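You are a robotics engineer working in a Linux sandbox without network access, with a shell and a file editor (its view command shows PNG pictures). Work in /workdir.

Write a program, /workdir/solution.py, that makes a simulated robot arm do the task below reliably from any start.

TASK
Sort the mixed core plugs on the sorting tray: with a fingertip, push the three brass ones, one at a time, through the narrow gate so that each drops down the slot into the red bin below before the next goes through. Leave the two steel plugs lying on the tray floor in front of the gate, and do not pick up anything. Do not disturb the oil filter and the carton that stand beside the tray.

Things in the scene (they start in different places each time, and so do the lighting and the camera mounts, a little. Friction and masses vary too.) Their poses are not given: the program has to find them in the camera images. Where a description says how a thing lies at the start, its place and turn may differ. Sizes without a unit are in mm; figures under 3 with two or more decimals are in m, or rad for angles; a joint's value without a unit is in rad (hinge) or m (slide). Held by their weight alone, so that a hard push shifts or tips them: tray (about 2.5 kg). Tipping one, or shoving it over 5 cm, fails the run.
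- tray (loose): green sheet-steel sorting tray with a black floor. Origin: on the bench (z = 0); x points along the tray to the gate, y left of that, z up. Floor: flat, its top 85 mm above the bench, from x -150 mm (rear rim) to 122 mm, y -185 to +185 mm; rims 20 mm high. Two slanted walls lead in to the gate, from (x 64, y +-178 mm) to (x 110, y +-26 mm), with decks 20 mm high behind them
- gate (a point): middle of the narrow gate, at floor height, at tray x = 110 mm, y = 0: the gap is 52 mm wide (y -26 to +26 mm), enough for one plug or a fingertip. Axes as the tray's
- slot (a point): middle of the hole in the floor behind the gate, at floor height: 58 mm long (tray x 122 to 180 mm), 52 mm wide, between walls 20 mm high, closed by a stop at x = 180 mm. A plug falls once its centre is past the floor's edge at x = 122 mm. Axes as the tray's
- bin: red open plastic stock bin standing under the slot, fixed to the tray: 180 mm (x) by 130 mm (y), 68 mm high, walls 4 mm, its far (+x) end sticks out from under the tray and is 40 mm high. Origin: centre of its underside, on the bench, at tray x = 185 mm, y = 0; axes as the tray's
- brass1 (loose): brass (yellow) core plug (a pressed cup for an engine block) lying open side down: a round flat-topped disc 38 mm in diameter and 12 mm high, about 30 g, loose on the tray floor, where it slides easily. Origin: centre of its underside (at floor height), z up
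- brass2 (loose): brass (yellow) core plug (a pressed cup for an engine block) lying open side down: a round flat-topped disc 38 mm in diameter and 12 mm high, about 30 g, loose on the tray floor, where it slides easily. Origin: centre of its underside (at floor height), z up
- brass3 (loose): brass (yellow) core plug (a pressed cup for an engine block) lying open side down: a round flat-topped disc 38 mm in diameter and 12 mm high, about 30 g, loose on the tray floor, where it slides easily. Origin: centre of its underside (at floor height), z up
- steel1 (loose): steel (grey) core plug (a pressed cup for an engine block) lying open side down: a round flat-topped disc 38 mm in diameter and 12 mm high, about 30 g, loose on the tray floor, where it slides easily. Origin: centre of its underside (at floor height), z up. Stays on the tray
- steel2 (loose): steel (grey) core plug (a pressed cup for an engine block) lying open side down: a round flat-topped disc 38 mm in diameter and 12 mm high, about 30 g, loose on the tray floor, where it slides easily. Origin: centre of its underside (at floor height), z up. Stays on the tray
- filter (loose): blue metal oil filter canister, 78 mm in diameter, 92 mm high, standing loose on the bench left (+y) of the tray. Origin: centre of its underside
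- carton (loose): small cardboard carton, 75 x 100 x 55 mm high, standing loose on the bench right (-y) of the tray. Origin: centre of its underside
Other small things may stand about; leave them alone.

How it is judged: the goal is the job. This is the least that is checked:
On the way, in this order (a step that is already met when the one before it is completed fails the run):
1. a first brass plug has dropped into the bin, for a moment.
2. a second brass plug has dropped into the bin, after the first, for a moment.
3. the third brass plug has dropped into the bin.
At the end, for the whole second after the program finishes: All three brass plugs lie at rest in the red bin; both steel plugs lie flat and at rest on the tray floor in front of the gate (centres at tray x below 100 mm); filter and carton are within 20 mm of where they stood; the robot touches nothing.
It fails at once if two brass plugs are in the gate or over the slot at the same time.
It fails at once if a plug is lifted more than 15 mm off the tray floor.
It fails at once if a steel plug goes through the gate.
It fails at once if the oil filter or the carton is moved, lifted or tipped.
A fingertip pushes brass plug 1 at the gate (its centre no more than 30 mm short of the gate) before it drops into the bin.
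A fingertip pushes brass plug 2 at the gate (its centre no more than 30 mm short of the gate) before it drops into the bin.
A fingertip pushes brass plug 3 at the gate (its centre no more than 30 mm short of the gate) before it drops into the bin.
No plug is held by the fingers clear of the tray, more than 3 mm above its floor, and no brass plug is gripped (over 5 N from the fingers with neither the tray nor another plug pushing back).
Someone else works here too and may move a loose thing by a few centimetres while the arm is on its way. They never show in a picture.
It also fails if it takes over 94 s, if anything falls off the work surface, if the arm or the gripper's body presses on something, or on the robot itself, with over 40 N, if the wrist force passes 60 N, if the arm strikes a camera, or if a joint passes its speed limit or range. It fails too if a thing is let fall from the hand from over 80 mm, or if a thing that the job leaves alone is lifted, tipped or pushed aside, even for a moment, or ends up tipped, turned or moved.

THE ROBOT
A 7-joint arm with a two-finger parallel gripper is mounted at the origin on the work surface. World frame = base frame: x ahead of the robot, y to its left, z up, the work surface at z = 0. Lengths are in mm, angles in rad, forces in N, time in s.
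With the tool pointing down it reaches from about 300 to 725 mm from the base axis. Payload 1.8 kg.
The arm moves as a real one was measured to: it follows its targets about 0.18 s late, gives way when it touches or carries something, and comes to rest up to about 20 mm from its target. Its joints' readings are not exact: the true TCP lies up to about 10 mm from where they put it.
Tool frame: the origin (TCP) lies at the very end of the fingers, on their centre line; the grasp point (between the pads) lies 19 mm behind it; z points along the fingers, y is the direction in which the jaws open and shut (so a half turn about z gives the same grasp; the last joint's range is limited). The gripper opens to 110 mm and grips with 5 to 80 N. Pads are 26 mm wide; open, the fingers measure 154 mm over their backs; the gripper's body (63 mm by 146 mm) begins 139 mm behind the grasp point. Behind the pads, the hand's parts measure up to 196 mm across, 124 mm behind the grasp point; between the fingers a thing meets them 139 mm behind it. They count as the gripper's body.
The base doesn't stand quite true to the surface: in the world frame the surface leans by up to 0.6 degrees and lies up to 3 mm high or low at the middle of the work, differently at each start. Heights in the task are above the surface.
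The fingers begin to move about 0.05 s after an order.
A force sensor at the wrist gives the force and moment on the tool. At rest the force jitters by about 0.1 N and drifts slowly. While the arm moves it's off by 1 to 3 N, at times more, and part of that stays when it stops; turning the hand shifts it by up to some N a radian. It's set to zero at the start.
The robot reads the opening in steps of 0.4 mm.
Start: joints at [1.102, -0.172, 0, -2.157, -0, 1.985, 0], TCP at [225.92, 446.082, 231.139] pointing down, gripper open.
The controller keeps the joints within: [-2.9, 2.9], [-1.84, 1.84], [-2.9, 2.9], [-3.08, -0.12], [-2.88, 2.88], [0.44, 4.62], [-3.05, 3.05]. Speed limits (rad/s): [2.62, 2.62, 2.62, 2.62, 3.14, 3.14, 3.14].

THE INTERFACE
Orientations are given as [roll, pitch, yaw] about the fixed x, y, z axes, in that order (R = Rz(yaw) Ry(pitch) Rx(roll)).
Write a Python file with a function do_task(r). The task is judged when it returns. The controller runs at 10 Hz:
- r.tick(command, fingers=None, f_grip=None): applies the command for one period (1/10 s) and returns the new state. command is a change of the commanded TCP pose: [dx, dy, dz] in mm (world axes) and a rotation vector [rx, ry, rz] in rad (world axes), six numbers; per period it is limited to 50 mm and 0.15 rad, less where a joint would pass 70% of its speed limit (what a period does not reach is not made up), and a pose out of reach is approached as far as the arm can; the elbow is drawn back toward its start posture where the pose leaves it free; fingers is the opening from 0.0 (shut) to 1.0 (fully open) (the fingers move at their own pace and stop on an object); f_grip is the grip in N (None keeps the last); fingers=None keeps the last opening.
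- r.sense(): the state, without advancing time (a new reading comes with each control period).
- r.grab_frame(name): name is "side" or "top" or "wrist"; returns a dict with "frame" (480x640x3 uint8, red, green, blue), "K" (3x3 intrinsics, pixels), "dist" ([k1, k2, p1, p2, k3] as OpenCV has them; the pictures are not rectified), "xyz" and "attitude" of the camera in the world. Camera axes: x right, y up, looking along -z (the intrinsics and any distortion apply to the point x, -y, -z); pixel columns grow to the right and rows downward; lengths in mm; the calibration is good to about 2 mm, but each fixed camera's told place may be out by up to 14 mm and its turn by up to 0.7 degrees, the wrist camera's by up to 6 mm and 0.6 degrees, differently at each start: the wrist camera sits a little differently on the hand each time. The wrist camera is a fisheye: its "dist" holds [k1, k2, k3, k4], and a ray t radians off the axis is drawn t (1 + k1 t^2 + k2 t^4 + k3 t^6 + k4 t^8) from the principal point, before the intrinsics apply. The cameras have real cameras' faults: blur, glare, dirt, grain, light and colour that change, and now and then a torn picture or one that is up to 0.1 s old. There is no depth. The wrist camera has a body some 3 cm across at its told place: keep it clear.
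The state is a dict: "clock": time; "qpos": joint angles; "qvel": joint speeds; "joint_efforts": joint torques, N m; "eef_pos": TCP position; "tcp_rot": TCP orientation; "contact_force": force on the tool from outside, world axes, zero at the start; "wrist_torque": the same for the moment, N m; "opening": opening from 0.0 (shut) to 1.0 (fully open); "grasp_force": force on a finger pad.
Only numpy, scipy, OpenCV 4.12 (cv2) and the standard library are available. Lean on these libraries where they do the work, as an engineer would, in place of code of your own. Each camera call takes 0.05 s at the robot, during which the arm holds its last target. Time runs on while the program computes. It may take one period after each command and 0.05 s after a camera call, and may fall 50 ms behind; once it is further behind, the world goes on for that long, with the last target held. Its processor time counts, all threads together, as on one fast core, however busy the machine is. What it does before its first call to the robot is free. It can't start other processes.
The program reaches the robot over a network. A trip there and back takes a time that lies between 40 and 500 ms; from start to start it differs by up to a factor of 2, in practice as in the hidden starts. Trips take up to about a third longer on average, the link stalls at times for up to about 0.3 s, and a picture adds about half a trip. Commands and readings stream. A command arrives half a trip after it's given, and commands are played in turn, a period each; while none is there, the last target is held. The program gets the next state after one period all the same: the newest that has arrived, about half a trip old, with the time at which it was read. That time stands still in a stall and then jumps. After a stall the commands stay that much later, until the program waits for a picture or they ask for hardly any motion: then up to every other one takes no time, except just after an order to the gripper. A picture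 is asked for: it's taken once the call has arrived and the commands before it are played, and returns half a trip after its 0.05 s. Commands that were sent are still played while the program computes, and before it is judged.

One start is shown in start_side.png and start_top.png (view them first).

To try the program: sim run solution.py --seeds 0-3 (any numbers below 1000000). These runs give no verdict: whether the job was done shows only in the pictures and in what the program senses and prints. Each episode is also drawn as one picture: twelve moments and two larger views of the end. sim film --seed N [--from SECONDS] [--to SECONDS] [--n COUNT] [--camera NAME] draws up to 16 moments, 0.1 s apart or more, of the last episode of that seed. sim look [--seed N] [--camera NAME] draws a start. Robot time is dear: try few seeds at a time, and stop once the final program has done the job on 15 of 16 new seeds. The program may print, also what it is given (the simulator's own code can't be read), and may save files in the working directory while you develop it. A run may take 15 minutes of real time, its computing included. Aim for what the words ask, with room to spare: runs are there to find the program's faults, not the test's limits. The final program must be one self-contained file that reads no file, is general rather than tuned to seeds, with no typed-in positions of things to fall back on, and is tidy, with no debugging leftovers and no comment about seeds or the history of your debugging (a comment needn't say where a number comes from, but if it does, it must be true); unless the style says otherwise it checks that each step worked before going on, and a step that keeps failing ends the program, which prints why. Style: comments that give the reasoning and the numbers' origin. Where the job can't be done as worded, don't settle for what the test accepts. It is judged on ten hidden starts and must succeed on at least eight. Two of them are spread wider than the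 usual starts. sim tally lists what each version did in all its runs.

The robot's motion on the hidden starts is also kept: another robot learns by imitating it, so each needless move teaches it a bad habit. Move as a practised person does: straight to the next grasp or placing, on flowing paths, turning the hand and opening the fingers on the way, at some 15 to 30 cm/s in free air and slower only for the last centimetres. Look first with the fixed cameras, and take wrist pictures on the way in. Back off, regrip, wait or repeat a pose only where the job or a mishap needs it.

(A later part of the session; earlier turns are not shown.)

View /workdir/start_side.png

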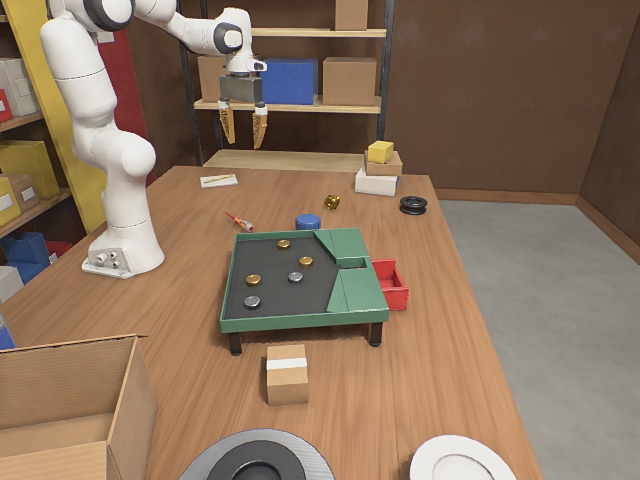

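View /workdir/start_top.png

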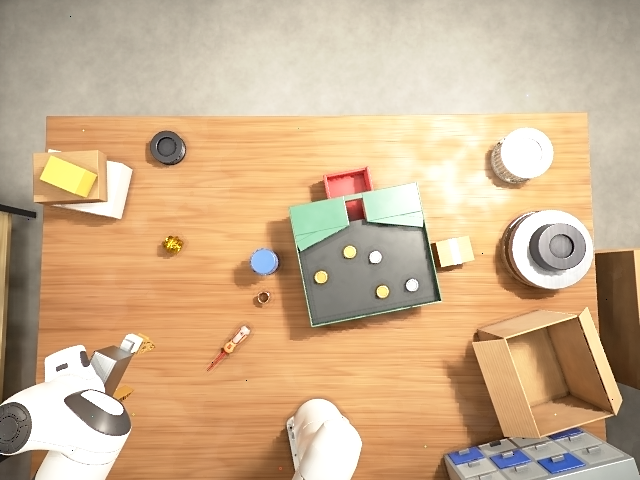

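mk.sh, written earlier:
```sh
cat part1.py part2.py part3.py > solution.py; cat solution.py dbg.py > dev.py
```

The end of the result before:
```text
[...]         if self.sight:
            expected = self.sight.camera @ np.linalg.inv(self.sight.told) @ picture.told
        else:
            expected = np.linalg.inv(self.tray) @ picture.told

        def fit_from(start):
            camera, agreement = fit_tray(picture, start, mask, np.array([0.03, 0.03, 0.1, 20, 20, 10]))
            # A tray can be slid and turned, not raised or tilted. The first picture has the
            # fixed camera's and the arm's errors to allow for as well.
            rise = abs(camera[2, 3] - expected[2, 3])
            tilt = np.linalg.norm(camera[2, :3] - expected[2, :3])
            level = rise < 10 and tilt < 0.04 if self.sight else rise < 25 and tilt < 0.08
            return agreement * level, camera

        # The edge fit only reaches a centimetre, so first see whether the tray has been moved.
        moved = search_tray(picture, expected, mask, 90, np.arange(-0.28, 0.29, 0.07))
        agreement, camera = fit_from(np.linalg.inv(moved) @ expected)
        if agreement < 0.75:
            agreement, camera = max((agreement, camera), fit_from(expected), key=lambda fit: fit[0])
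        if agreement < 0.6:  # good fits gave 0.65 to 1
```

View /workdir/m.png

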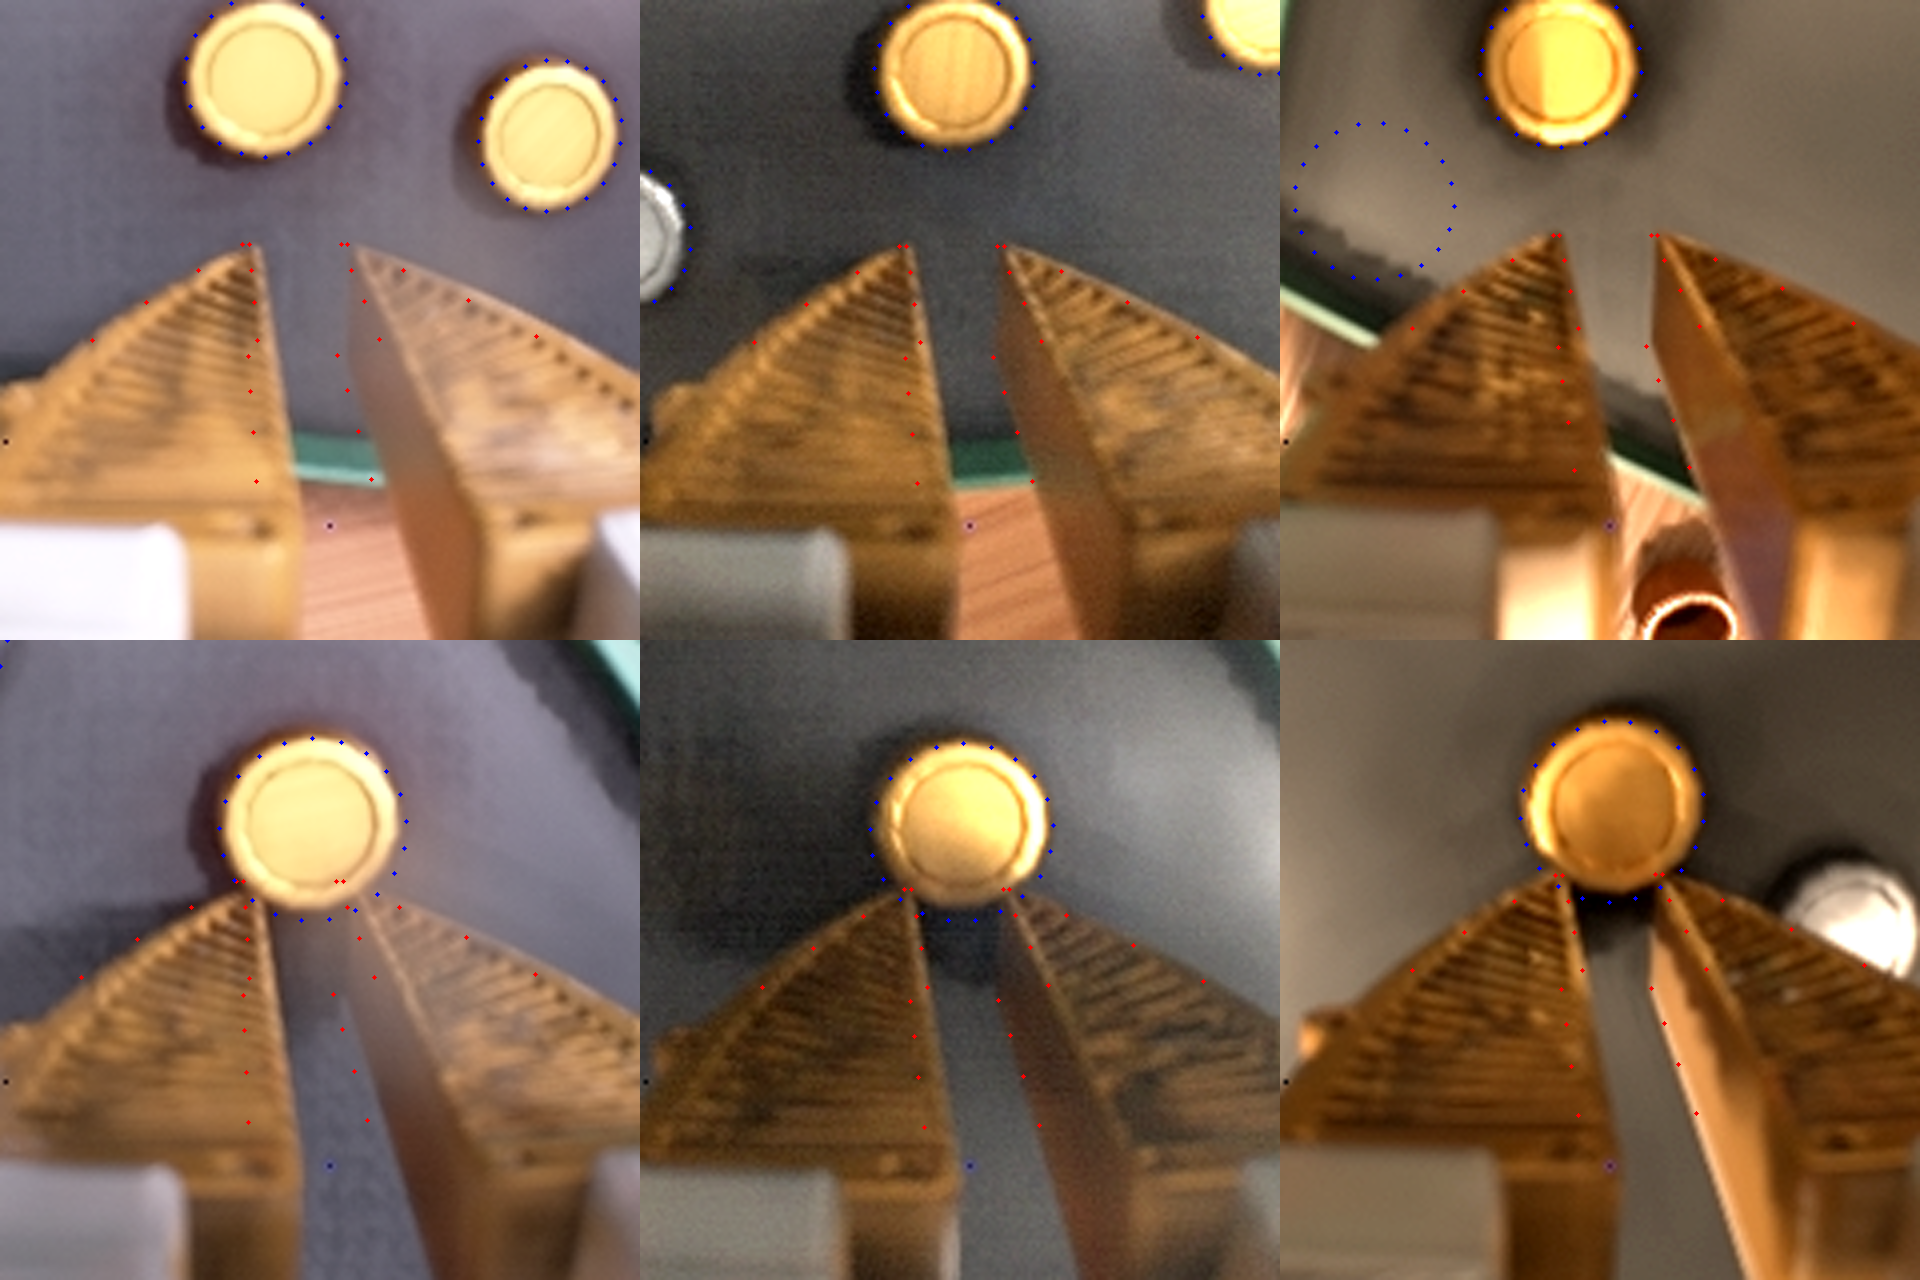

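```bash
cd /workdir && cat solution.py
```

```bash
cd /workdir && sim tally; cat mk.sh ends.py t17.py; wc -l part*.py
```

```text
"""Push the three brass core plugs through the gate of the sorting tray.

The fingers are held a little apart, so that a plug rests against the two tips
and follows the hand like a coin in front of a fork; it is never between the pads.
The top camera finds the tray and the plugs. After that everything is measured in
the tray's own frame: each wrist picture shows tray, plugs and fingertips together,
so the errors of the camera mounts and of the joint readings drop out.

Units: mm, rad, s, N. A "pose" is a 4x4 matrix; a "waypoint" is (x, y, z, yaw) of
the TCP in the tray frame, with the tool pointing down.
"""
from collections import deque
from dataclasses import dataclass

import cv2
import numpy as np
from scipy.interpolate import BPoly
from scipy.ndimage import gaussian_filter1d, maximum_filter
from scipy.optimize import least_squares, linear_sum_assignment
from scipy.spatial.transform import Rotation

cv2.setNumThreads(1)  # all threads' time is charged, so more of them gain nothing

# Tray and plugs, from the task description.
FLOOR, DECK = 85.0, 105.0
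REAR_X, SIDE_Y = -150.0, 185.0
GATE_X, GATE_Y = 110.0, 26.0
WALL_X, WALL_Y = 64.0, 178.0       # outer end of a slanted wall
WALL_NORMAL = np.array([GATE_Y - WALL_Y, WALL_X - GATE_X]) / np.hypot(WALL_Y - GATE_Y, GATE_X - WALL_X)
EDGE_X, STOP_X = 122.0, 180.0      # the slot's two ends
PLUG_R, PLUG_TOP = 19.0, FLOOR + 12.0
# The tray's outside, measured in camera pictures.
OUTER_REAR, OUTER_FRONT, OUTER_SIDE = -154.0, 196.5, 189.5

# Fingers. The half width is from the task; the thickness at several heights above
# the tip was measured in wrist pictures.
FULL_OPENING = 110.0
FINGER_HALF = 13.0
FINGER_HEIGHTS = np.array([0.0, 20.0, 40.0, 60.0])
FINGER_THICKNESS = np.array([1.5, 10.5, 19.5, 27.0])
# A 20 mm gap meets the plug 32 degrees to either side, which centres it, and the two
# fingers together (40 mm at deck height) still fit the 52 mm gate.
GAP = 20.0
CRADLE = FINGER_HALF + np.sqrt(PLUG_R**2 - (GAP / 2)**2)  # TCP to a cradled plug's centre


class Failure(Exception):
    """A step keeps failing; the message says which."""


# ---------------------------------------------------------------- geometry

def pose(xyz, rotation):
    matrix = np.eye(4)
    matrix[:3, :3], matrix[:3, 3] = rotation.as_matrix(), xyz
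    return matrix


def planar(x, y, z, yaw):
    return pose([x, y, z], Rotation.from_euler("z", yaw))


def transform(matrix, points):
    return points @ matrix[:3, :3].T + matrix[:3, 3]


def yaw_of(matrix):
    return np.arctan2(matrix[1, 0], matrix[0, 0])


def wrap(angle):
    return (angle + np.pi) % (2 * np.pi) - np.pi


def heading(yaw):
    return np.stack([np.cos(yaw), np.sin(yaw)], -1)


def tool_pose(state):
    return pose(state["eef_pos"], Rotation.from_euler("xyz", state["tcp_rot"]))


# ---------------------------------------------------------------- pictures

class Picture:
    """One frame with its lens. Camera poses here use OpenCV's axes."""

    def __init__(self, shot):
        self.K, self.dist = shot["K"], np.asarray(shot["dist"], float)
        self.fisheye = len(self.dist) == 4
        self.told = pose(shot["xyz"], Rotation.from_euler("xyz", shot["attitude"])
                         * Rotation.from_euler("x", np.pi))
        rgb = cv2.GaussianBlur(shot["frame"].astype(np.float32), (0, 0), 0.8)
        self.burnt = (rgb[..., 1] > 235).astype(np.float32)
        # Glare lays a smooth veil over the picture. The darkest spot of each neighbourhood
        # shows how thick it is there; most of that is taken off.
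        darkest = cv2.erode(cv2.resize(rgb, (160, 120), interpolation=cv2.INTER_AREA).min(2),
                            np.ones((35, 35), np.uint8))
        rgb = np.maximum(rgb - 0.8 * cv2.resize(cv2.blur(darkest, (35, 35)), (640, 480))[..., None], 0)
        level = float(rgb[::8, ::8].mean()) + 1.0
        # Logarithms make colour ratios and contrasts the same in dim and bright light;
        # the offset keeps the grain of dark areas from being blown up.
        self.log = cv2.log(rgb + (4.0 + 0.12 * level))
        self.green = self.log[..., 1] - self.log[..., 0]
        self.orange = self.log[..., 0] - self.log[..., 2]
        # For placing edges a plain difference is better: blur doesn't shift its steps.
        self.paint = (rgb[..., 1] - rgb[..., 0]) / level

    def project(self, camera, points):
        """Pixels of points given in the frame in which the camera has that pose."""
        rays = (points.reshape(-1, 3) - camera[:3, 3]) @ camera[:3, :3]
        rays[:, 2] = np.maximum(rays[:, 2], 1.0)
        if self.fisheye:
            pixels = cv2.fisheye.distortPoints((rays[:, :2] / rays[:, 2:])[None], self.K, self.dist)
        else:
            pixels = cv2.projectPoints(rays, np.zeros(3), np.zeros(3), self.K, self.dist)[0]
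        return pixels.reshape(*points.shape[:-1], 2)

    def plan_view(self, camera, corner, step, size):
        """Pixels of a level grid: columns run along x, rows along y, from the corner."""
        grid_to_ray = camera[:3, :3].T @ np.c_[[step, 0, 0], [0, step, 0], corner - camera[:3, 3]]
        lens = cv2.fisheye if self.fisheye else cv2
        maps = lens.initUndistortRectifyMap(self.K, self.dist, np.linalg.inv(grid_to_ray),
                                            np.eye(3), size, cv2.CV_32FC1)
        return np.dstack(maps)


def sample(image, pixels):
    return cv2.remap(image, pixels.astype(np.float32), None, cv2.INTER_LINEAR,
                     borderMode=cv2.BORDER_REPLICATE)


def inside_frame(pixels, border=4):
    return ((pixels > border) & (pixels < np.array([640, 480]) - border)).all(-1)


def finger_point(side, height, x=FINGER_HALF, outer=False):
    """A point of a finger's inner or outer face, in the tool frame."""
    thickness = np.interp(height, FINGER_HEIGHTS, FINGER_THICKNESS) if outer else 0.0
    return np.stack(np.broadcast_arrays(x, side * (GAP / 2 + thickness), -height), -1)


def open_view(picture, mount):
    """Mask of the wrist picture's pixels that neither hand nor lens rim hides."""
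    mask = np.zeros((480, 640), np.uint8)
    cv2.circle(mask, (320, 240), 325, 1, -1)
    mask[352:] = 0  # the gripper's body, as seen in wrist pictures
    outline = np.vstack([finger_point(-1, FINGER_HEIGHTS[::-1], outer=True),
                         finger_point(1, FINGER_HEIGHTS, outer=True),
                         # The finger holders, as seen in wrist pictures.
                         [[14, 56, -110], [14, 56, -150], [14, -56, -150], [14, -56, -110]]])
    polygon = np.round(picture.project(mount, outline)).astype(np.int32)
    cv2.fillPoly(mask, [polygon], 0)
    cv2.polylines(mask, [polygon], True, 0, 5)
    return mask


# ---------------------------------------------------------------- finding the tray

def slopes_of(image, blur):
    image = cv2.GaussianBlur(image, (0, 0), blur)
    return np.dstack([cv2.Sobel(image, -1, *axis) / 8 for axis in ((1, 0), (0, 1))])


def levelled(slopes, faint):
    """Slopes cut to about unit size, so that a match counts outline, not contrast."""
    return slopes / (np.linalg.norm(slopes, axis=2, keepdims=True) + np.float32(faint))


def search_tray(picture, camera, mask, reach, yaws):
    """Coarse place of the tray within `reach` of the origin of the camera's frame.

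    Greenness rises from the wood to the black floor and again to the decks. The outlines
    of tray and decks are matched against its slopes in a plan view at deck height.
    """
    step, half = 7.0, 39  # the template's 550 mm hold the tray at any turn
    cells = half + int(reach / step)
    pixels = picture.plan_view(camera, np.array([-cells * step, -cells * step, DECK]),
                               step, (2 * cells + 1,) * 2)
    seen = cv2.erode(np.uint8(inside_frame(pixels) & (sample(mask, pixels) > 0)), np.ones((3, 3)))
    slopes = levelled(slopes_of(sample(picture.green, pixels), 0.8), 0.02) * seen[..., None]
    deck = [[STOP_X, GATE_Y], [GATE_X, GATE_Y], [WALL_X, WALL_Y], [WALL_X, OUTER_SIDE],
            [OUTER_FRONT, OUTER_SIDE]]
    whole = [[OUTER_REAR, OUTER_SIDE], [OUTER_FRONT, OUTER_SIDE]]
    centre = np.array([(OUTER_REAR + OUTER_FRONT) / 2, 0.0])
    best = (-np.inf, None)
    for yaw in yaws:
        turn = planar(0, 0, 0, yaw)[:2, :2]
        template = np.zeros((2 * half + 1,) * 2, np.float32)
        for shade, left in ((1.0, whole), (2.0, deck)):
            outline = np.vstack([left, np.multiply(left[::-1], [1, -1])])
            corners = np.round(((outline - centre) @ turn.T / step + half) * 16).astype(np.int32)
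            cv2.fillPoly(template, [corners], shade, shift=4)
        scores = cv2.matchTemplate(slopes, slopes_of(template, 0.8), cv2.TM_CCORR)
        _, score, _, cell = cv2.minMaxLoc(scores)
        if score > best[0]:
            xy = (np.array(cell) + half - cells) * step - turn @ centre
            best = (score, planar(*xy, 0, yaw))
    return best[1]


def tray_edges(eye, fine):
    """Points on the tray's edges, each with the level direction in which green falls off.

    Where the eye sees a wall's face, the green ends at the wall's foot, and the top is
    only a change of shade: good for the fine fit, but misleading before it.
    """
    slanted = ((GATE_X - 1, GATE_Y + 3), (WALL_X + 3, WALL_Y - 10), WALL_NORMAL)
    lines = [  # left half only: start, end, direction, height; corners are left out
        (*slanted, DECK), (*slanted, FLOOR),
        ((GATE_X + 3, GATE_Y), (STOP_X - 4, GATE_Y), (0, -1), DECK),
        ((STOP_X, 4), (STOP_X, GATE_Y - 4), (-1, 0), DECK),
        ((EDGE_X, 3), (EDGE_X, GATE_Y - 7), (1, 0), FLOOR),  # black floor against red bin
        ((OUTER_REAR + 10, OUTER_SIDE), (OUTER_FRONT - 6, OUTER_SIDE), (0, 1), DECK),
        ((OUTER_FRONT, 5), (OUTER_FRONT, OUTER_SIDE - 6), (1, 0), DECK),
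        ((OUTER_REAR, 8), (OUTER_REAR, OUTER_SIDE - 10), (-1, 0), DECK)]
    points, normals = [], []
    for start, end, normal, z in lines:
        count = int(np.hypot(*np.subtract(end, start)) / 8) + 2
        for mirror in ([1, 1], [1, -1]):
            line, out = np.linspace(start, end, count) * mirror, np.multiply(normal, mirror)
            face_seen = (eye[:2] - line[0]) @ out > 0
            if z == DECK:
                wanted = fine or not face_seen
            else:
                wanted = face_seen or start[0] == EDGE_X
            if wanted:
                points.append(np.c_[line, np.full(count, z)])
                normals.append(np.tile([*out, 0.0], (count, 1)))
    return np.vstack(points), np.vstack(normals)


def nearest_edges(picture, image, camera, points, normals, reach):
    """The steepest fall of green within `reach` pixels across each model edge point."""
    pixels = picture.project(camera, points)
    along = picture.project(camera, points + np.cross(normals, [0, 0, 1.0])) - pixels
    along /= np.linalg.norm(along, axis=1, keepdims=True) + 1e-9
    across = along[:, ::-1] * [1, -1]
    outward = picture.project(camera, points + normals) - pixels
    across *= np.sign((outward * across).sum(1))[:, None]
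    shifts = np.arange(-reach - 1, reach + 1.1, 0.5)
    line = pixels[:, None] + shifts[:, None] * across[:, None]
    profile = sum(sample(image, line + k * along[:, None]) for k in (-2, 0, 2)) / 3
    fall = profile[:, :-4] - profile[:, 4:]
    return pixels + shifts[2:-2][fall.argmax(1), None] * across, across, fall.max(1)


def fit_tray(picture, camera, mask, slack):
    """Refine the camera's pose in the tray frame on the tray's edges.

    `slack` is how far the tray may plausibly be turned and shifted (3 + 3 numbers).
    Returns the pose and the share of the clear edge points that agree with it, which
    is low for a torn picture or a wrong fit.
    """
    def moved(change):
        return pose(change[3:], Rotation.from_rotvec(change[:3])) @ camera

    def misses(change):
        return ((picture.project(moved(change), points) - found) * across).sum(1)

    change = np.zeros(6)
    for reach, fine in ((12, False), (6, False), (3, True), (2, True))[0 if picture.fisheye else 1:]:
        points, normals = tray_edges(moved(change)[:3, 3], fine)
        pixels = picture.project(moved(change), points)
        seen = inside_frame(pixels, 8) & (sample(mask, pixels[None])[0] > 0)
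        if seen.sum() < 40:
            return camera, 0.0
        points, normals = points[seen], normals[seen]
        found, across, fall = nearest_edges(picture, picture.paint if fine else picture.green,
                                            moved(change), points, normals, reach)
        weight, scatter = np.clip(fall / 0.08, 0, 1), max(reach / 4, 0.6)
        change = least_squares(lambda c: np.r_[weight * misses(c), c / slack * scatter], change,
                               loss="cauchy", f_scale=scatter, x_scale=slack, max_nfev=8).x
    agree = np.abs(misses(change)) < 1.3
    return moved(change), weight[agree].sum() / max(weight.sum(), 0.5 * len(weight))


# ---------------------------------------------------------------- finding tips and plugs

def tip_shift(picture, orange, mount):
    """How far the fingertips lie from where the told mount puts them, in camera axes.

    The outline of the last 40 mm of the orange fingers is matched against `orange`.
    """
    heights = FINGER_HEIGHTS[:3]
    drawn = np.zeros((480, 640), np.uint8)
    for side in (-1, 1):
        corners = np.vstack([finger_point(side, heights, outer=True), finger_point(side, heights),
                             finger_point(side, heights, x=-FINGER_HALF)])
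        hull = cv2.convexHull(np.round(picture.project(mount, corners) * 16).astype(np.int32))
        cv2.fillConvexPoly(drawn, hull, 255, cv2.LINE_AA, shift=4)
    tip = np.linalg.inv(mount)[:3, 3]
    u, v = np.round(picture.project(mount, np.array([FINGER_HALF, 0, 0]))).astype(int)
    reach = 11  # pixels: 6 mm and 0.6 degrees of mount error, with a little to spare
    shape = drawn[v - 8:v + 20, u - 50:u + 50].astype(np.float32)
    window = orange[v - 8 - reach:v + 20 + reach, u - 50 - reach:u + 50 + reach]
    # Matching slopes, not areas, makes the background's own colour drop out.
    score = cv2.matchTemplate(slopes_of(window, 0.3), slopes_of(shape, 0.3), cv2.TM_CCORR)
    return np.r_[(peak_near(score, np.unravel_index(score.argmax(), score.shape)) - reach)
                 * np.linalg.norm(tip) / picture.K[0, 0], 0.0]


def peak_near(score, cell):
    """(column, row) of a score map's peak, to a fraction of a cell."""
    row, column = cell
    patch = cv2.getRectSubPix(score, (5, 5), (float(column), float(row)))
    moments = cv2.moments(np.maximum(patch - np.median(patch), 0) + 1e-9)
    return np.array([column - 2 + moments["m10"] / moments["m00"],
                     row - 2 + moments["m01"] / moments["m00"]])


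def wall_distance(points):
    """Distance from points on the floor to the nearest rim, slanted wall or slot wall."""
    x, y = points[..., 0] - GATE_X, np.abs(points[..., 1]) - GATE_Y
    slanted = x * WALL_NORMAL[0] + y * WALL_NORMAL[1]
< truncated lines 316-726 >
...rch_tray(picture, expected, mask, 90, np.arange(-0.28, 0.29, 0.07))
        agreement, camera = fit_from(np.linalg.inv(moved) @ expected)
        if agreement < 0.75:
            agreement, camera = max((agreement, camera), fit_from(expected), key=lambda fit: fit[0])
        if agreement < 0.6:  # good fits gave 0.65 to 1
            return None
        return Sight(picture.told, camera, FloorView(picture, camera, mask))

    def place_mount(self):
        tip = np.linalg.inv(self.told_mount)[:3, 3]
        shift = self.tips_aside + self.tips_deeper * tip / np.linalg.norm(tip)
        self.mount = self.told_mount @ planar(*-shift, 0)

    def tool_in(self, sight):
        """The fingertips' true pose in the tray frame when the picture was taken."""
        return sight.camera @ np.linalg.inv(self.mount)

    def cradle_in(self, sight):
        return transform(self.tool_in(sight), np.array([CRADLE, 0, 0]))[:2]

    def tray_by(self, sight):
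        """The tray's pose that puts the read TCP where the picture shows the tips.

        The hand is turned and tilted a little more than the readings say, which would skew
        the tray about the tips. In logged moves the floor sloped about 0.6 times as much as
        the pictures had it; the twist comes from comparing with the fixed camera.
        """
        read, seen = sight.told @ np.linalg.inv(self.told_mount), self.tool_in(sight)
        angles = Rotation.from_matrix(read[:3, :3] @ seen[:3, :3].T).as_euler("xyz")
        rotation = Rotation.from_euler("xyz", angles * [0.6, 0.6, 1] + [0, 0, self.twist])
        return pose(read[:3, 3] - rotation.apply(seen[:3, 3]), rotation)

    def surprise(self, sight):
        """How far the picture puts the fingertips from where they were believed to be."""
        believed = np.linalg.inv(self.tray) @ sight.told @ np.linalg.inv(self.told_mount)
        return np.linalg.norm(believed[:3, 3] - self.tool_in(sight)[:3, 3])

    def adopt(self, sight):
        self.sight, self.tray = sight, self.tray_by(sight)

    def touched_floor(self, z):
        """The tips met the floor when believed at height z: the one thing no picture tells."""
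        self.tips_deeper += z - FLOOR
        twist = wrap(self.surveyed_yaw - yaw_of(self.tray))
        if abs(twist) < 0.05:  # more than that, and someone has turned the tray
            self.twist = twist
        self.place_mount()
        self.adopt(self.sight)

    def match(self, floor):
        """Pair the plugs with the discs found: {plug: place}."""
        cost = np.full((len(self.plugs), len(floor.discs)), 1e3)
        for i, plug in enumerate(self.plugs):
            for j, (x, y, score, yellow) in enumerate(floor.discs):
                distance = np.linalg.norm(plug.xy - [x, y])
                # Glare can bleach brass, but nothing makes steel yellow.
                if not plug.brass and yellow > 0.25:
                    continue
                bleached = plug.brass and yellow < YELLOW
                if score < self.SURE:
                    reach = 7
                elif bleached:
                    reach = 30 if plug.pushed else 70
                else:
                    reach = 500 if plug.brass else 100
                if distance < reach:  # a dropped plug comes back only for a disc left over
                    cost[i, j] = distance + 25 * bleached + 300 * plug.dropped
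        return {self.plugs[i]: floor.discs[j, :2] for i, j in zip(*linear_sum_assignment(cost))
                if cost[i, j] < 1e3}

    def absent(self, floor, places, cradled):
        """The brass plugs that ought to show in the picture and don't."""
        # The fingers hide about a quarter of a plug that lies against them.
        return [plug for plug in self.plugs if plug.brass and not plug.pushed and plug not in places
                and floor.shows(plug.xy, 0.68 if plug is cradled else 0.95)]

    def update_plugs(self, floor, places, absent):
        for plug in self.plugs:
            if plug in places:
                plug.xy = places[plug]
                plug.pushed = plug.dropped = plug.missing = False
            elif plug in absent:
                plug.missing = True
            elif plug.pushed and floor.covers(np.array([GATE_X - 5, 0.0]), 0.7):
                plug.dropped = True  # it is neither in the gate nor anywhere near

    def gate_in_doubt(self):
        return any(plug.pushed and not plug.dropped for plug in self.plugs)

    def others(self, plug):
        return [other for other in self.plugs if other is not plug and not other.pushed]


# ---------------------------------------------------------------- the job

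class Mishap(Exception):
    """A push can't go on as planned; the hand lifts and tries anew."""


class Sorter:
    def __init__(self, robot):
        self.robot = robot
        self.scene = Scene(robot)
        self.arm = Arm(robot)
        self.floor_known = False
        self.free_force = np.zeros(3)

    def here(self):
        """The current goal as a waypoint."""
        return self.scene.to_tray(self.arm.goal)

    def tips(self):
        """The newest reading as a waypoint."""
        return self.scene.to_tray(self.arm.reading())

    def force(self):
        return self.arm.state["contact_force"] - self.free_force

    def step(self, waypoint):
        if self.arm.time > 90:
            raise Failure("out of time")
        self.arm.step(self.scene.to_world(waypoint))

    def look(self, meanwhile=None, cradled=None):
        """Bring the scene up to date from the wrist camera.

        `meanwhile` is the next waypoint, sent so that the arm moves during the computing.
        A picture taken in motion may be stale or torn, so news of more than a few
        millimetres is believed only if it is there in the next picture too.
        """
        scene = self.scene
        for attempt in range(5):
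            shot = self.robot.grab_frame("wrist")
            self.step(meanwhile if meanwhile is not None and attempt == 0 else self.here())
            sight = scene.interpret(shot)
            if sight is None:
                continue
            if cradled:
                cradled.xy = scene.cradle_in(sight)
            places = scene.match(sight.floor)
            news = max([scene.surprise(sight)] + [np.linalg.norm(xy - plug.xy)
                                                  for plug, xy in places.items()])
            absent = scene.absent(sight.floor, places, cradled)
            if (news < 7 and not absent) or attempt > 0 or scene.sight is None:
                scene.adopt(sight)
                scene.update_plugs(sight.floor, places, absent)
                return
        raise Failure("the wrist camera doesn't show the tray")

    def choose(self):
        """The easiest brass plug's push; if steel bars every way, a push that clears it."""
        scene = self.scene
        pushes = [Push(plug, scene.others(plug)) for plug in scene.plugs
                  if plug.brass and not plug.pushed]
        if not pushes:
            return None
        best = min(pushes, key=lambda push: push.cost)
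        if best.room < 1.5:
            way = best.ways(best.shape[None], 40)[0][0]
            steel = min((plug for plug in scene.plugs if not plug.brass),
                        key=lambda plug: np.linalg.norm(way - plug.xy, axis=1).min())
            if np.linalg.norm(way - steel.xy, axis=1).min() < 2 * PLUG_R + 8 and steel.tries < 2:
                aside = Push(steel, scene.others(steel), aside=True)
                if aside.room > 0:
                    return aside
        return best

    @staticmethod
    def above(push):
        return np.insert(push.waypoints()[0], 2, LOOK_Z)

    def approach(self, push):
        """Fly to above the landing place and look. False if it is then no longer the place."""
        scene = self.scene
        # Until the floor has been felt, the tips' height is in doubt: stop higher.
        margin = np.array([0, 0, 0 if self.floor_known else 8, 0])
        path = flight(self.here(), self.above(push) + margin)
        if scene.sight is None:
            # The top camera may be 25 mm out: a picture on the way in corrects that.
            near = np.argmax(np.linalg.norm(path[:, :2] - path[-1, :2], axis=1) < 75)
            for waypoint in path[:near]:
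                self.step(waypoint)
            goals = [scene.to_world(waypoint) for waypoint in path[near:]]
            self.look(path[near])
            push.refresh(scene.others(push.plug))
            path = np.array([scene.to_tray(goal) for goal in goals[1:] or goals])
            correction = self.above(push) + margin - path[-1]
            path += ease(np.linspace(0, 1, len(path) + 1)[1:, None]) * correction
        for waypoint in path:
            self.step(waypoint)
        planned_room = push.room
        self.look()
        if push.plug.missing:
            return False
        push.refresh(scene.others(push.plug))
        return (push.room > min(planned_room - 2, 3)
                and np.linalg.norm((self.above(push) - self.here()) * [1, 1, 0, 60]) < 18)

    def land(self, push):
        """Lower the tips behind the plug."""
        start, end = self.here(), self.above(push)
        self.free_force = self.arm.state["contact_force"].copy()
        # Until the floor has been felt, the tips' height may be 6 mm out.
        end[2] = HOVER_Z if self.floor_known else FLOOR + 6
        ticks = 6 if np.linalg.norm((end - start)[:2]) < 8 else 8
        for u in np.arange(1, ticks + 1) / ticks:
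            waypoint = start + ease(2 * u) * (end - start)
            waypoint[2] = start[2] + ease(u) * (end[2] - start[2])
            if self.here()[2] > PLUG_TOP + 3 >= waypoint[2]:
                for _ in range(10):  # don't dip between the plugs while still off to a side
                    if np.linalg.norm(self.arm.error[:2]) < 4:
                        break
                    self.step(self.here())
            self.step(waypoint)
            if not self.floor_known and u >= 0.8:
                break
        if not self.floor_known:
            self.feel_floor(end)

    def feel_floor(self, waypoint):
        """Creep down at 25 mm/s until the floor pushes back."""
        for z in np.arange(self.here()[2] - 2.5, FLOOR - 22, -2.5):
            self.step(np.r_[waypoint[:2], z, waypoint[3]])
            self.arm.held_up_until = self.arm.time + 0.55
            if self.force()[2] > 2.2:
                if self.tips()[2] > FLOOR + 8:
                    raise Mishap("the tips came down on something")
                self.scene.touched_floor(self.tips()[2])
                self.floor_known = True
                self.arm.goal[2] = self.arm.reading()[2]  # go on from where the tips are
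                return
        raise Mishap("the tips found no floor")

    def push_along(self, path):
        for waypoint in path:
            self.step(waypoint)
            force = self.force()
            # A plug takes about 0.1 N and the sensor errs by up to 3 N in motion; the tray was
            # seen to slide at 6.6 N. Tips that brush the floor add their friction.
            if np.linalg.norm(force[:2]) > 4.2 + 0.4 * max(force[2], 0):
                raise Mishap("the push is blocked")
            if force[2] > 5 and self.tips()[2] > FLOOR + 7:
                raise Mishap("the tips came down on something")

    def push_plug(self, push):
        scene, plug = self.scene, push.plug
        path = timed_push(push.waypoints())
        # One look shortly before the gate, if the way is long enough for errors to build up.
        left = np.linalg.norm(path[:, :2] - path[-1, :2], axis=1)
        check = np.argmax(left < 70)
        if not push.aside and left[0] > 100:
            self.push_along(path[:check])
            self.look(path[check], cradled=plug)
            if plug.missing or np.linalg.norm(plug.xy - scene.cradle_in(scene.sight)) > 9:
                raise Mishap("the plug has slipped off the tips")
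            path = path[check + 1:]
            push.others = np.array([other.xy for other in scene.others(plug)])
            rooms = push.rooms(path[:, :2] + CRADLE * heading(path[:, 3]), path[:, 3])
            if np.min(rooms[:2]) < min(push.room, 0) - 3:
                raise Mishap("another plug has got into the way")
        if scene.gate_in_doubt() and not push.aside:  # one at a time
            raise Mishap("the last plug hasn't been seen to drop")
        self.push_along(path)
        plug.xy = path[-1, :2] + CRADLE * heading(path[-1, 3])
        plug.pushed = not push.aside

    def back_off(self):
        """Take the load off a plug, so that the rising fingers don't tip it."""
        waypoint = self.tips()
        waypoint[:2] -= 4 * heading(waypoint[3])
        waypoint[2] = max(waypoint[2], HOVER_Z)
        for _ in range(3):
            self.step(waypoint)

    def overlook(self, x, y):
        """Raise the hand over a place and look: all the floor ahead of it is then in view."""
        for waypoint in flight(self.here(), np.array([x, y, DECK + 60, 0])):
            self.step(waypoint)
        self.look()

    def search(self, found, what):
        """Look over the whole tray from its rear; glare moves if the viewpoint does."""
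        for y in (0, -90, 90):
            self.overlook(REAR_X, y)
            if found():
                return
        raise Failure(f"no camera shows {what}")

    def run(self):
        scene = self.scene
        if not scene.plugs:
            self.search(lambda: scene.take_stock(scene.sight.floor), "three brass and two steel plugs")
        brass = [plug for plug in scene.plugs if plug.brass]
        setbacks = 0
        while not all(plug.dropped for plug in brass):
            if any(plug.missing for plug in brass):
                self.search(lambda: not any(plug.missing for plug in brass), "a lost brass plug")
            push = self.choose()
            if push and self.approach(push):
                self.attempt(push)
                continue
            if push is None:
                self.overlook(GATE_X - 75, 0)  # after the last push this is also the way out
            setbacks += 1
            if setbacks > 10:
                raise Failure("the pictures keep disagreeing about where the plugs are")
        if any(plug.xy[0] > 100 for plug in scene.plugs if not plug.brass):
            raise Failure("a steel plug lies in the gate")

    def attempt(self, push):
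        push.plug.tries += 1
        if push.plug.tries > 4:
            raise Failure("a plug is still on the tray after four pushes")
        try:
            self.land(push)
            self.push_plug(push)
        except Mishap as mishap:
            print(f"{mishap}; trying again")
            self.back_off()


def do_task(r):
    try:
        Sorter(r).run()
        print("done: three brass plugs have dropped, two steel plugs lie on the tray")
    except Failure as failure:
        print(f"stopped: {failure}")
```

```text
versions 1-1: 2 runs
version 2, p1.py: 1 runs, on seeds 0; peak wrist force 11 N, highest fall 0 mm, largest shift of a thing to be left alone 0 mm
version 3, p2.py: 8 runs, on seeds 1-8; peak wrist force 2 N, highest fall 0 mm, largest shift of a thing to be left alone 0 mm
version 4, dev.py: 1 runs, on seeds 0; peak wrist force 8 N, highest fall 40 mm, largest shift of a thing to be left alone 0 mm
version 5, dev.py: 4 runs, on seeds 1-4; peak wrist force 6 N, highest fall 43 mm, largest shift of a thing to be left alone 0 mm
version 6, dev.py: 8 runs, on seeds 5-12; peak wrist force 10 N, highest fall 44 mm, largest shift of a thing to be left alone 0 mm
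version 7, fa.py: 1 runs, on seeds 13; peak wrist force 6 N, highest fall 42 mm, largest shift of a thing to be left alone 0 mm
version 8, fb.py: 1 runs, on seeds 0; peak wrist force 6 N, highest fall 41 mm, largest shift of a thing to be left alone 0 mm
version 9, fa.py: 1 runs, on seeds 13; peak wrist force 6 N, highest fall 43 mm, largest shift of a thing to be left alone 0 mm
version 10, fb.py: 1 runs, on seeds 0; peak wrist force 6 N, highest fall 41 mm, largest shift of a thing to be left alone 0 mm
version 11, fc.py: 1 runs, on seeds 14; peak wrist force 10 N, highest fall 44 mm, largest shift of a thing to be left alone 10 mm
version 12, fc.py: 1 runs, on seeds 14; peak wrist force 10 N, highest fall 38 mm, largest shift of a thing to be left alone 0 mm
version 13, dev.py: 6 runs, on seeds 15-20; peak wrist force 6 N, highest fall 43 mm, largest shift of a thing to be left alone 0 mm
The program as it stands hasn't run.
cat part1.py part2.py part3.py > solution.py; cat solution.py dbg.py > dev.py
import cv2,sys,numpy as np
im=[cv2.imread(f)[690:990,100:500] for f in sys.argv[1:]]
while len(im)%4:im.append(im[0]*0)
cv2.imwrite('m.png',np.vstack([np.hstack(im[i:i+4]) for i in range(0,len(im),4)]))
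from solution import *
import pickle
o=[]
for k in (413688,434677,434800):
  P=pickle.load(open(f'd/r_{k}.pk','rb'))[1]
  for shot,cam,mount in (P[1],P[4]):
    p=Picture(shot);im=cv2.resize((shot['frame'][190:350,260:420,::-1]*(255/np.percentile(shot['frame'],97))).clip(0,255).astype(np.uint8),None,fx=4,fy=4,interpolation=cv2.INTER_CUBIC)
    U=lambda u:tuple(((u-[260,190]+.5)*4).astype(int).tolist())
    for sd in(-1,1):
        for u in p.project(mount,np.vstack([finger_point(sd,FINGER_HEIGHTS,outer=True),finger_point(sd,FINGER_HEIGHTS),finger_point(sd,FINGER_HEIGHTS,x=-13)])): cv2.circle(im,U(u),2,(0,0,255),-1)
    for d in FloorView(p,cam,open_view(p,mount)).discs:
        for u in p.project(cam,np.c_[d[:2]+19*heading(np.arange(0,6.3,.3)),np.full(21,96)]):cv2.circle(im,U(u),2,(255,0,0),-1)
    o.append(im)
cv2.imwrite('m.png',np.vstack([np.hstack(o[::2]),np.hstack(o[1::2])]))
  374 part1.py
  116 part2.py
  562 part3.py
 1052 total
```

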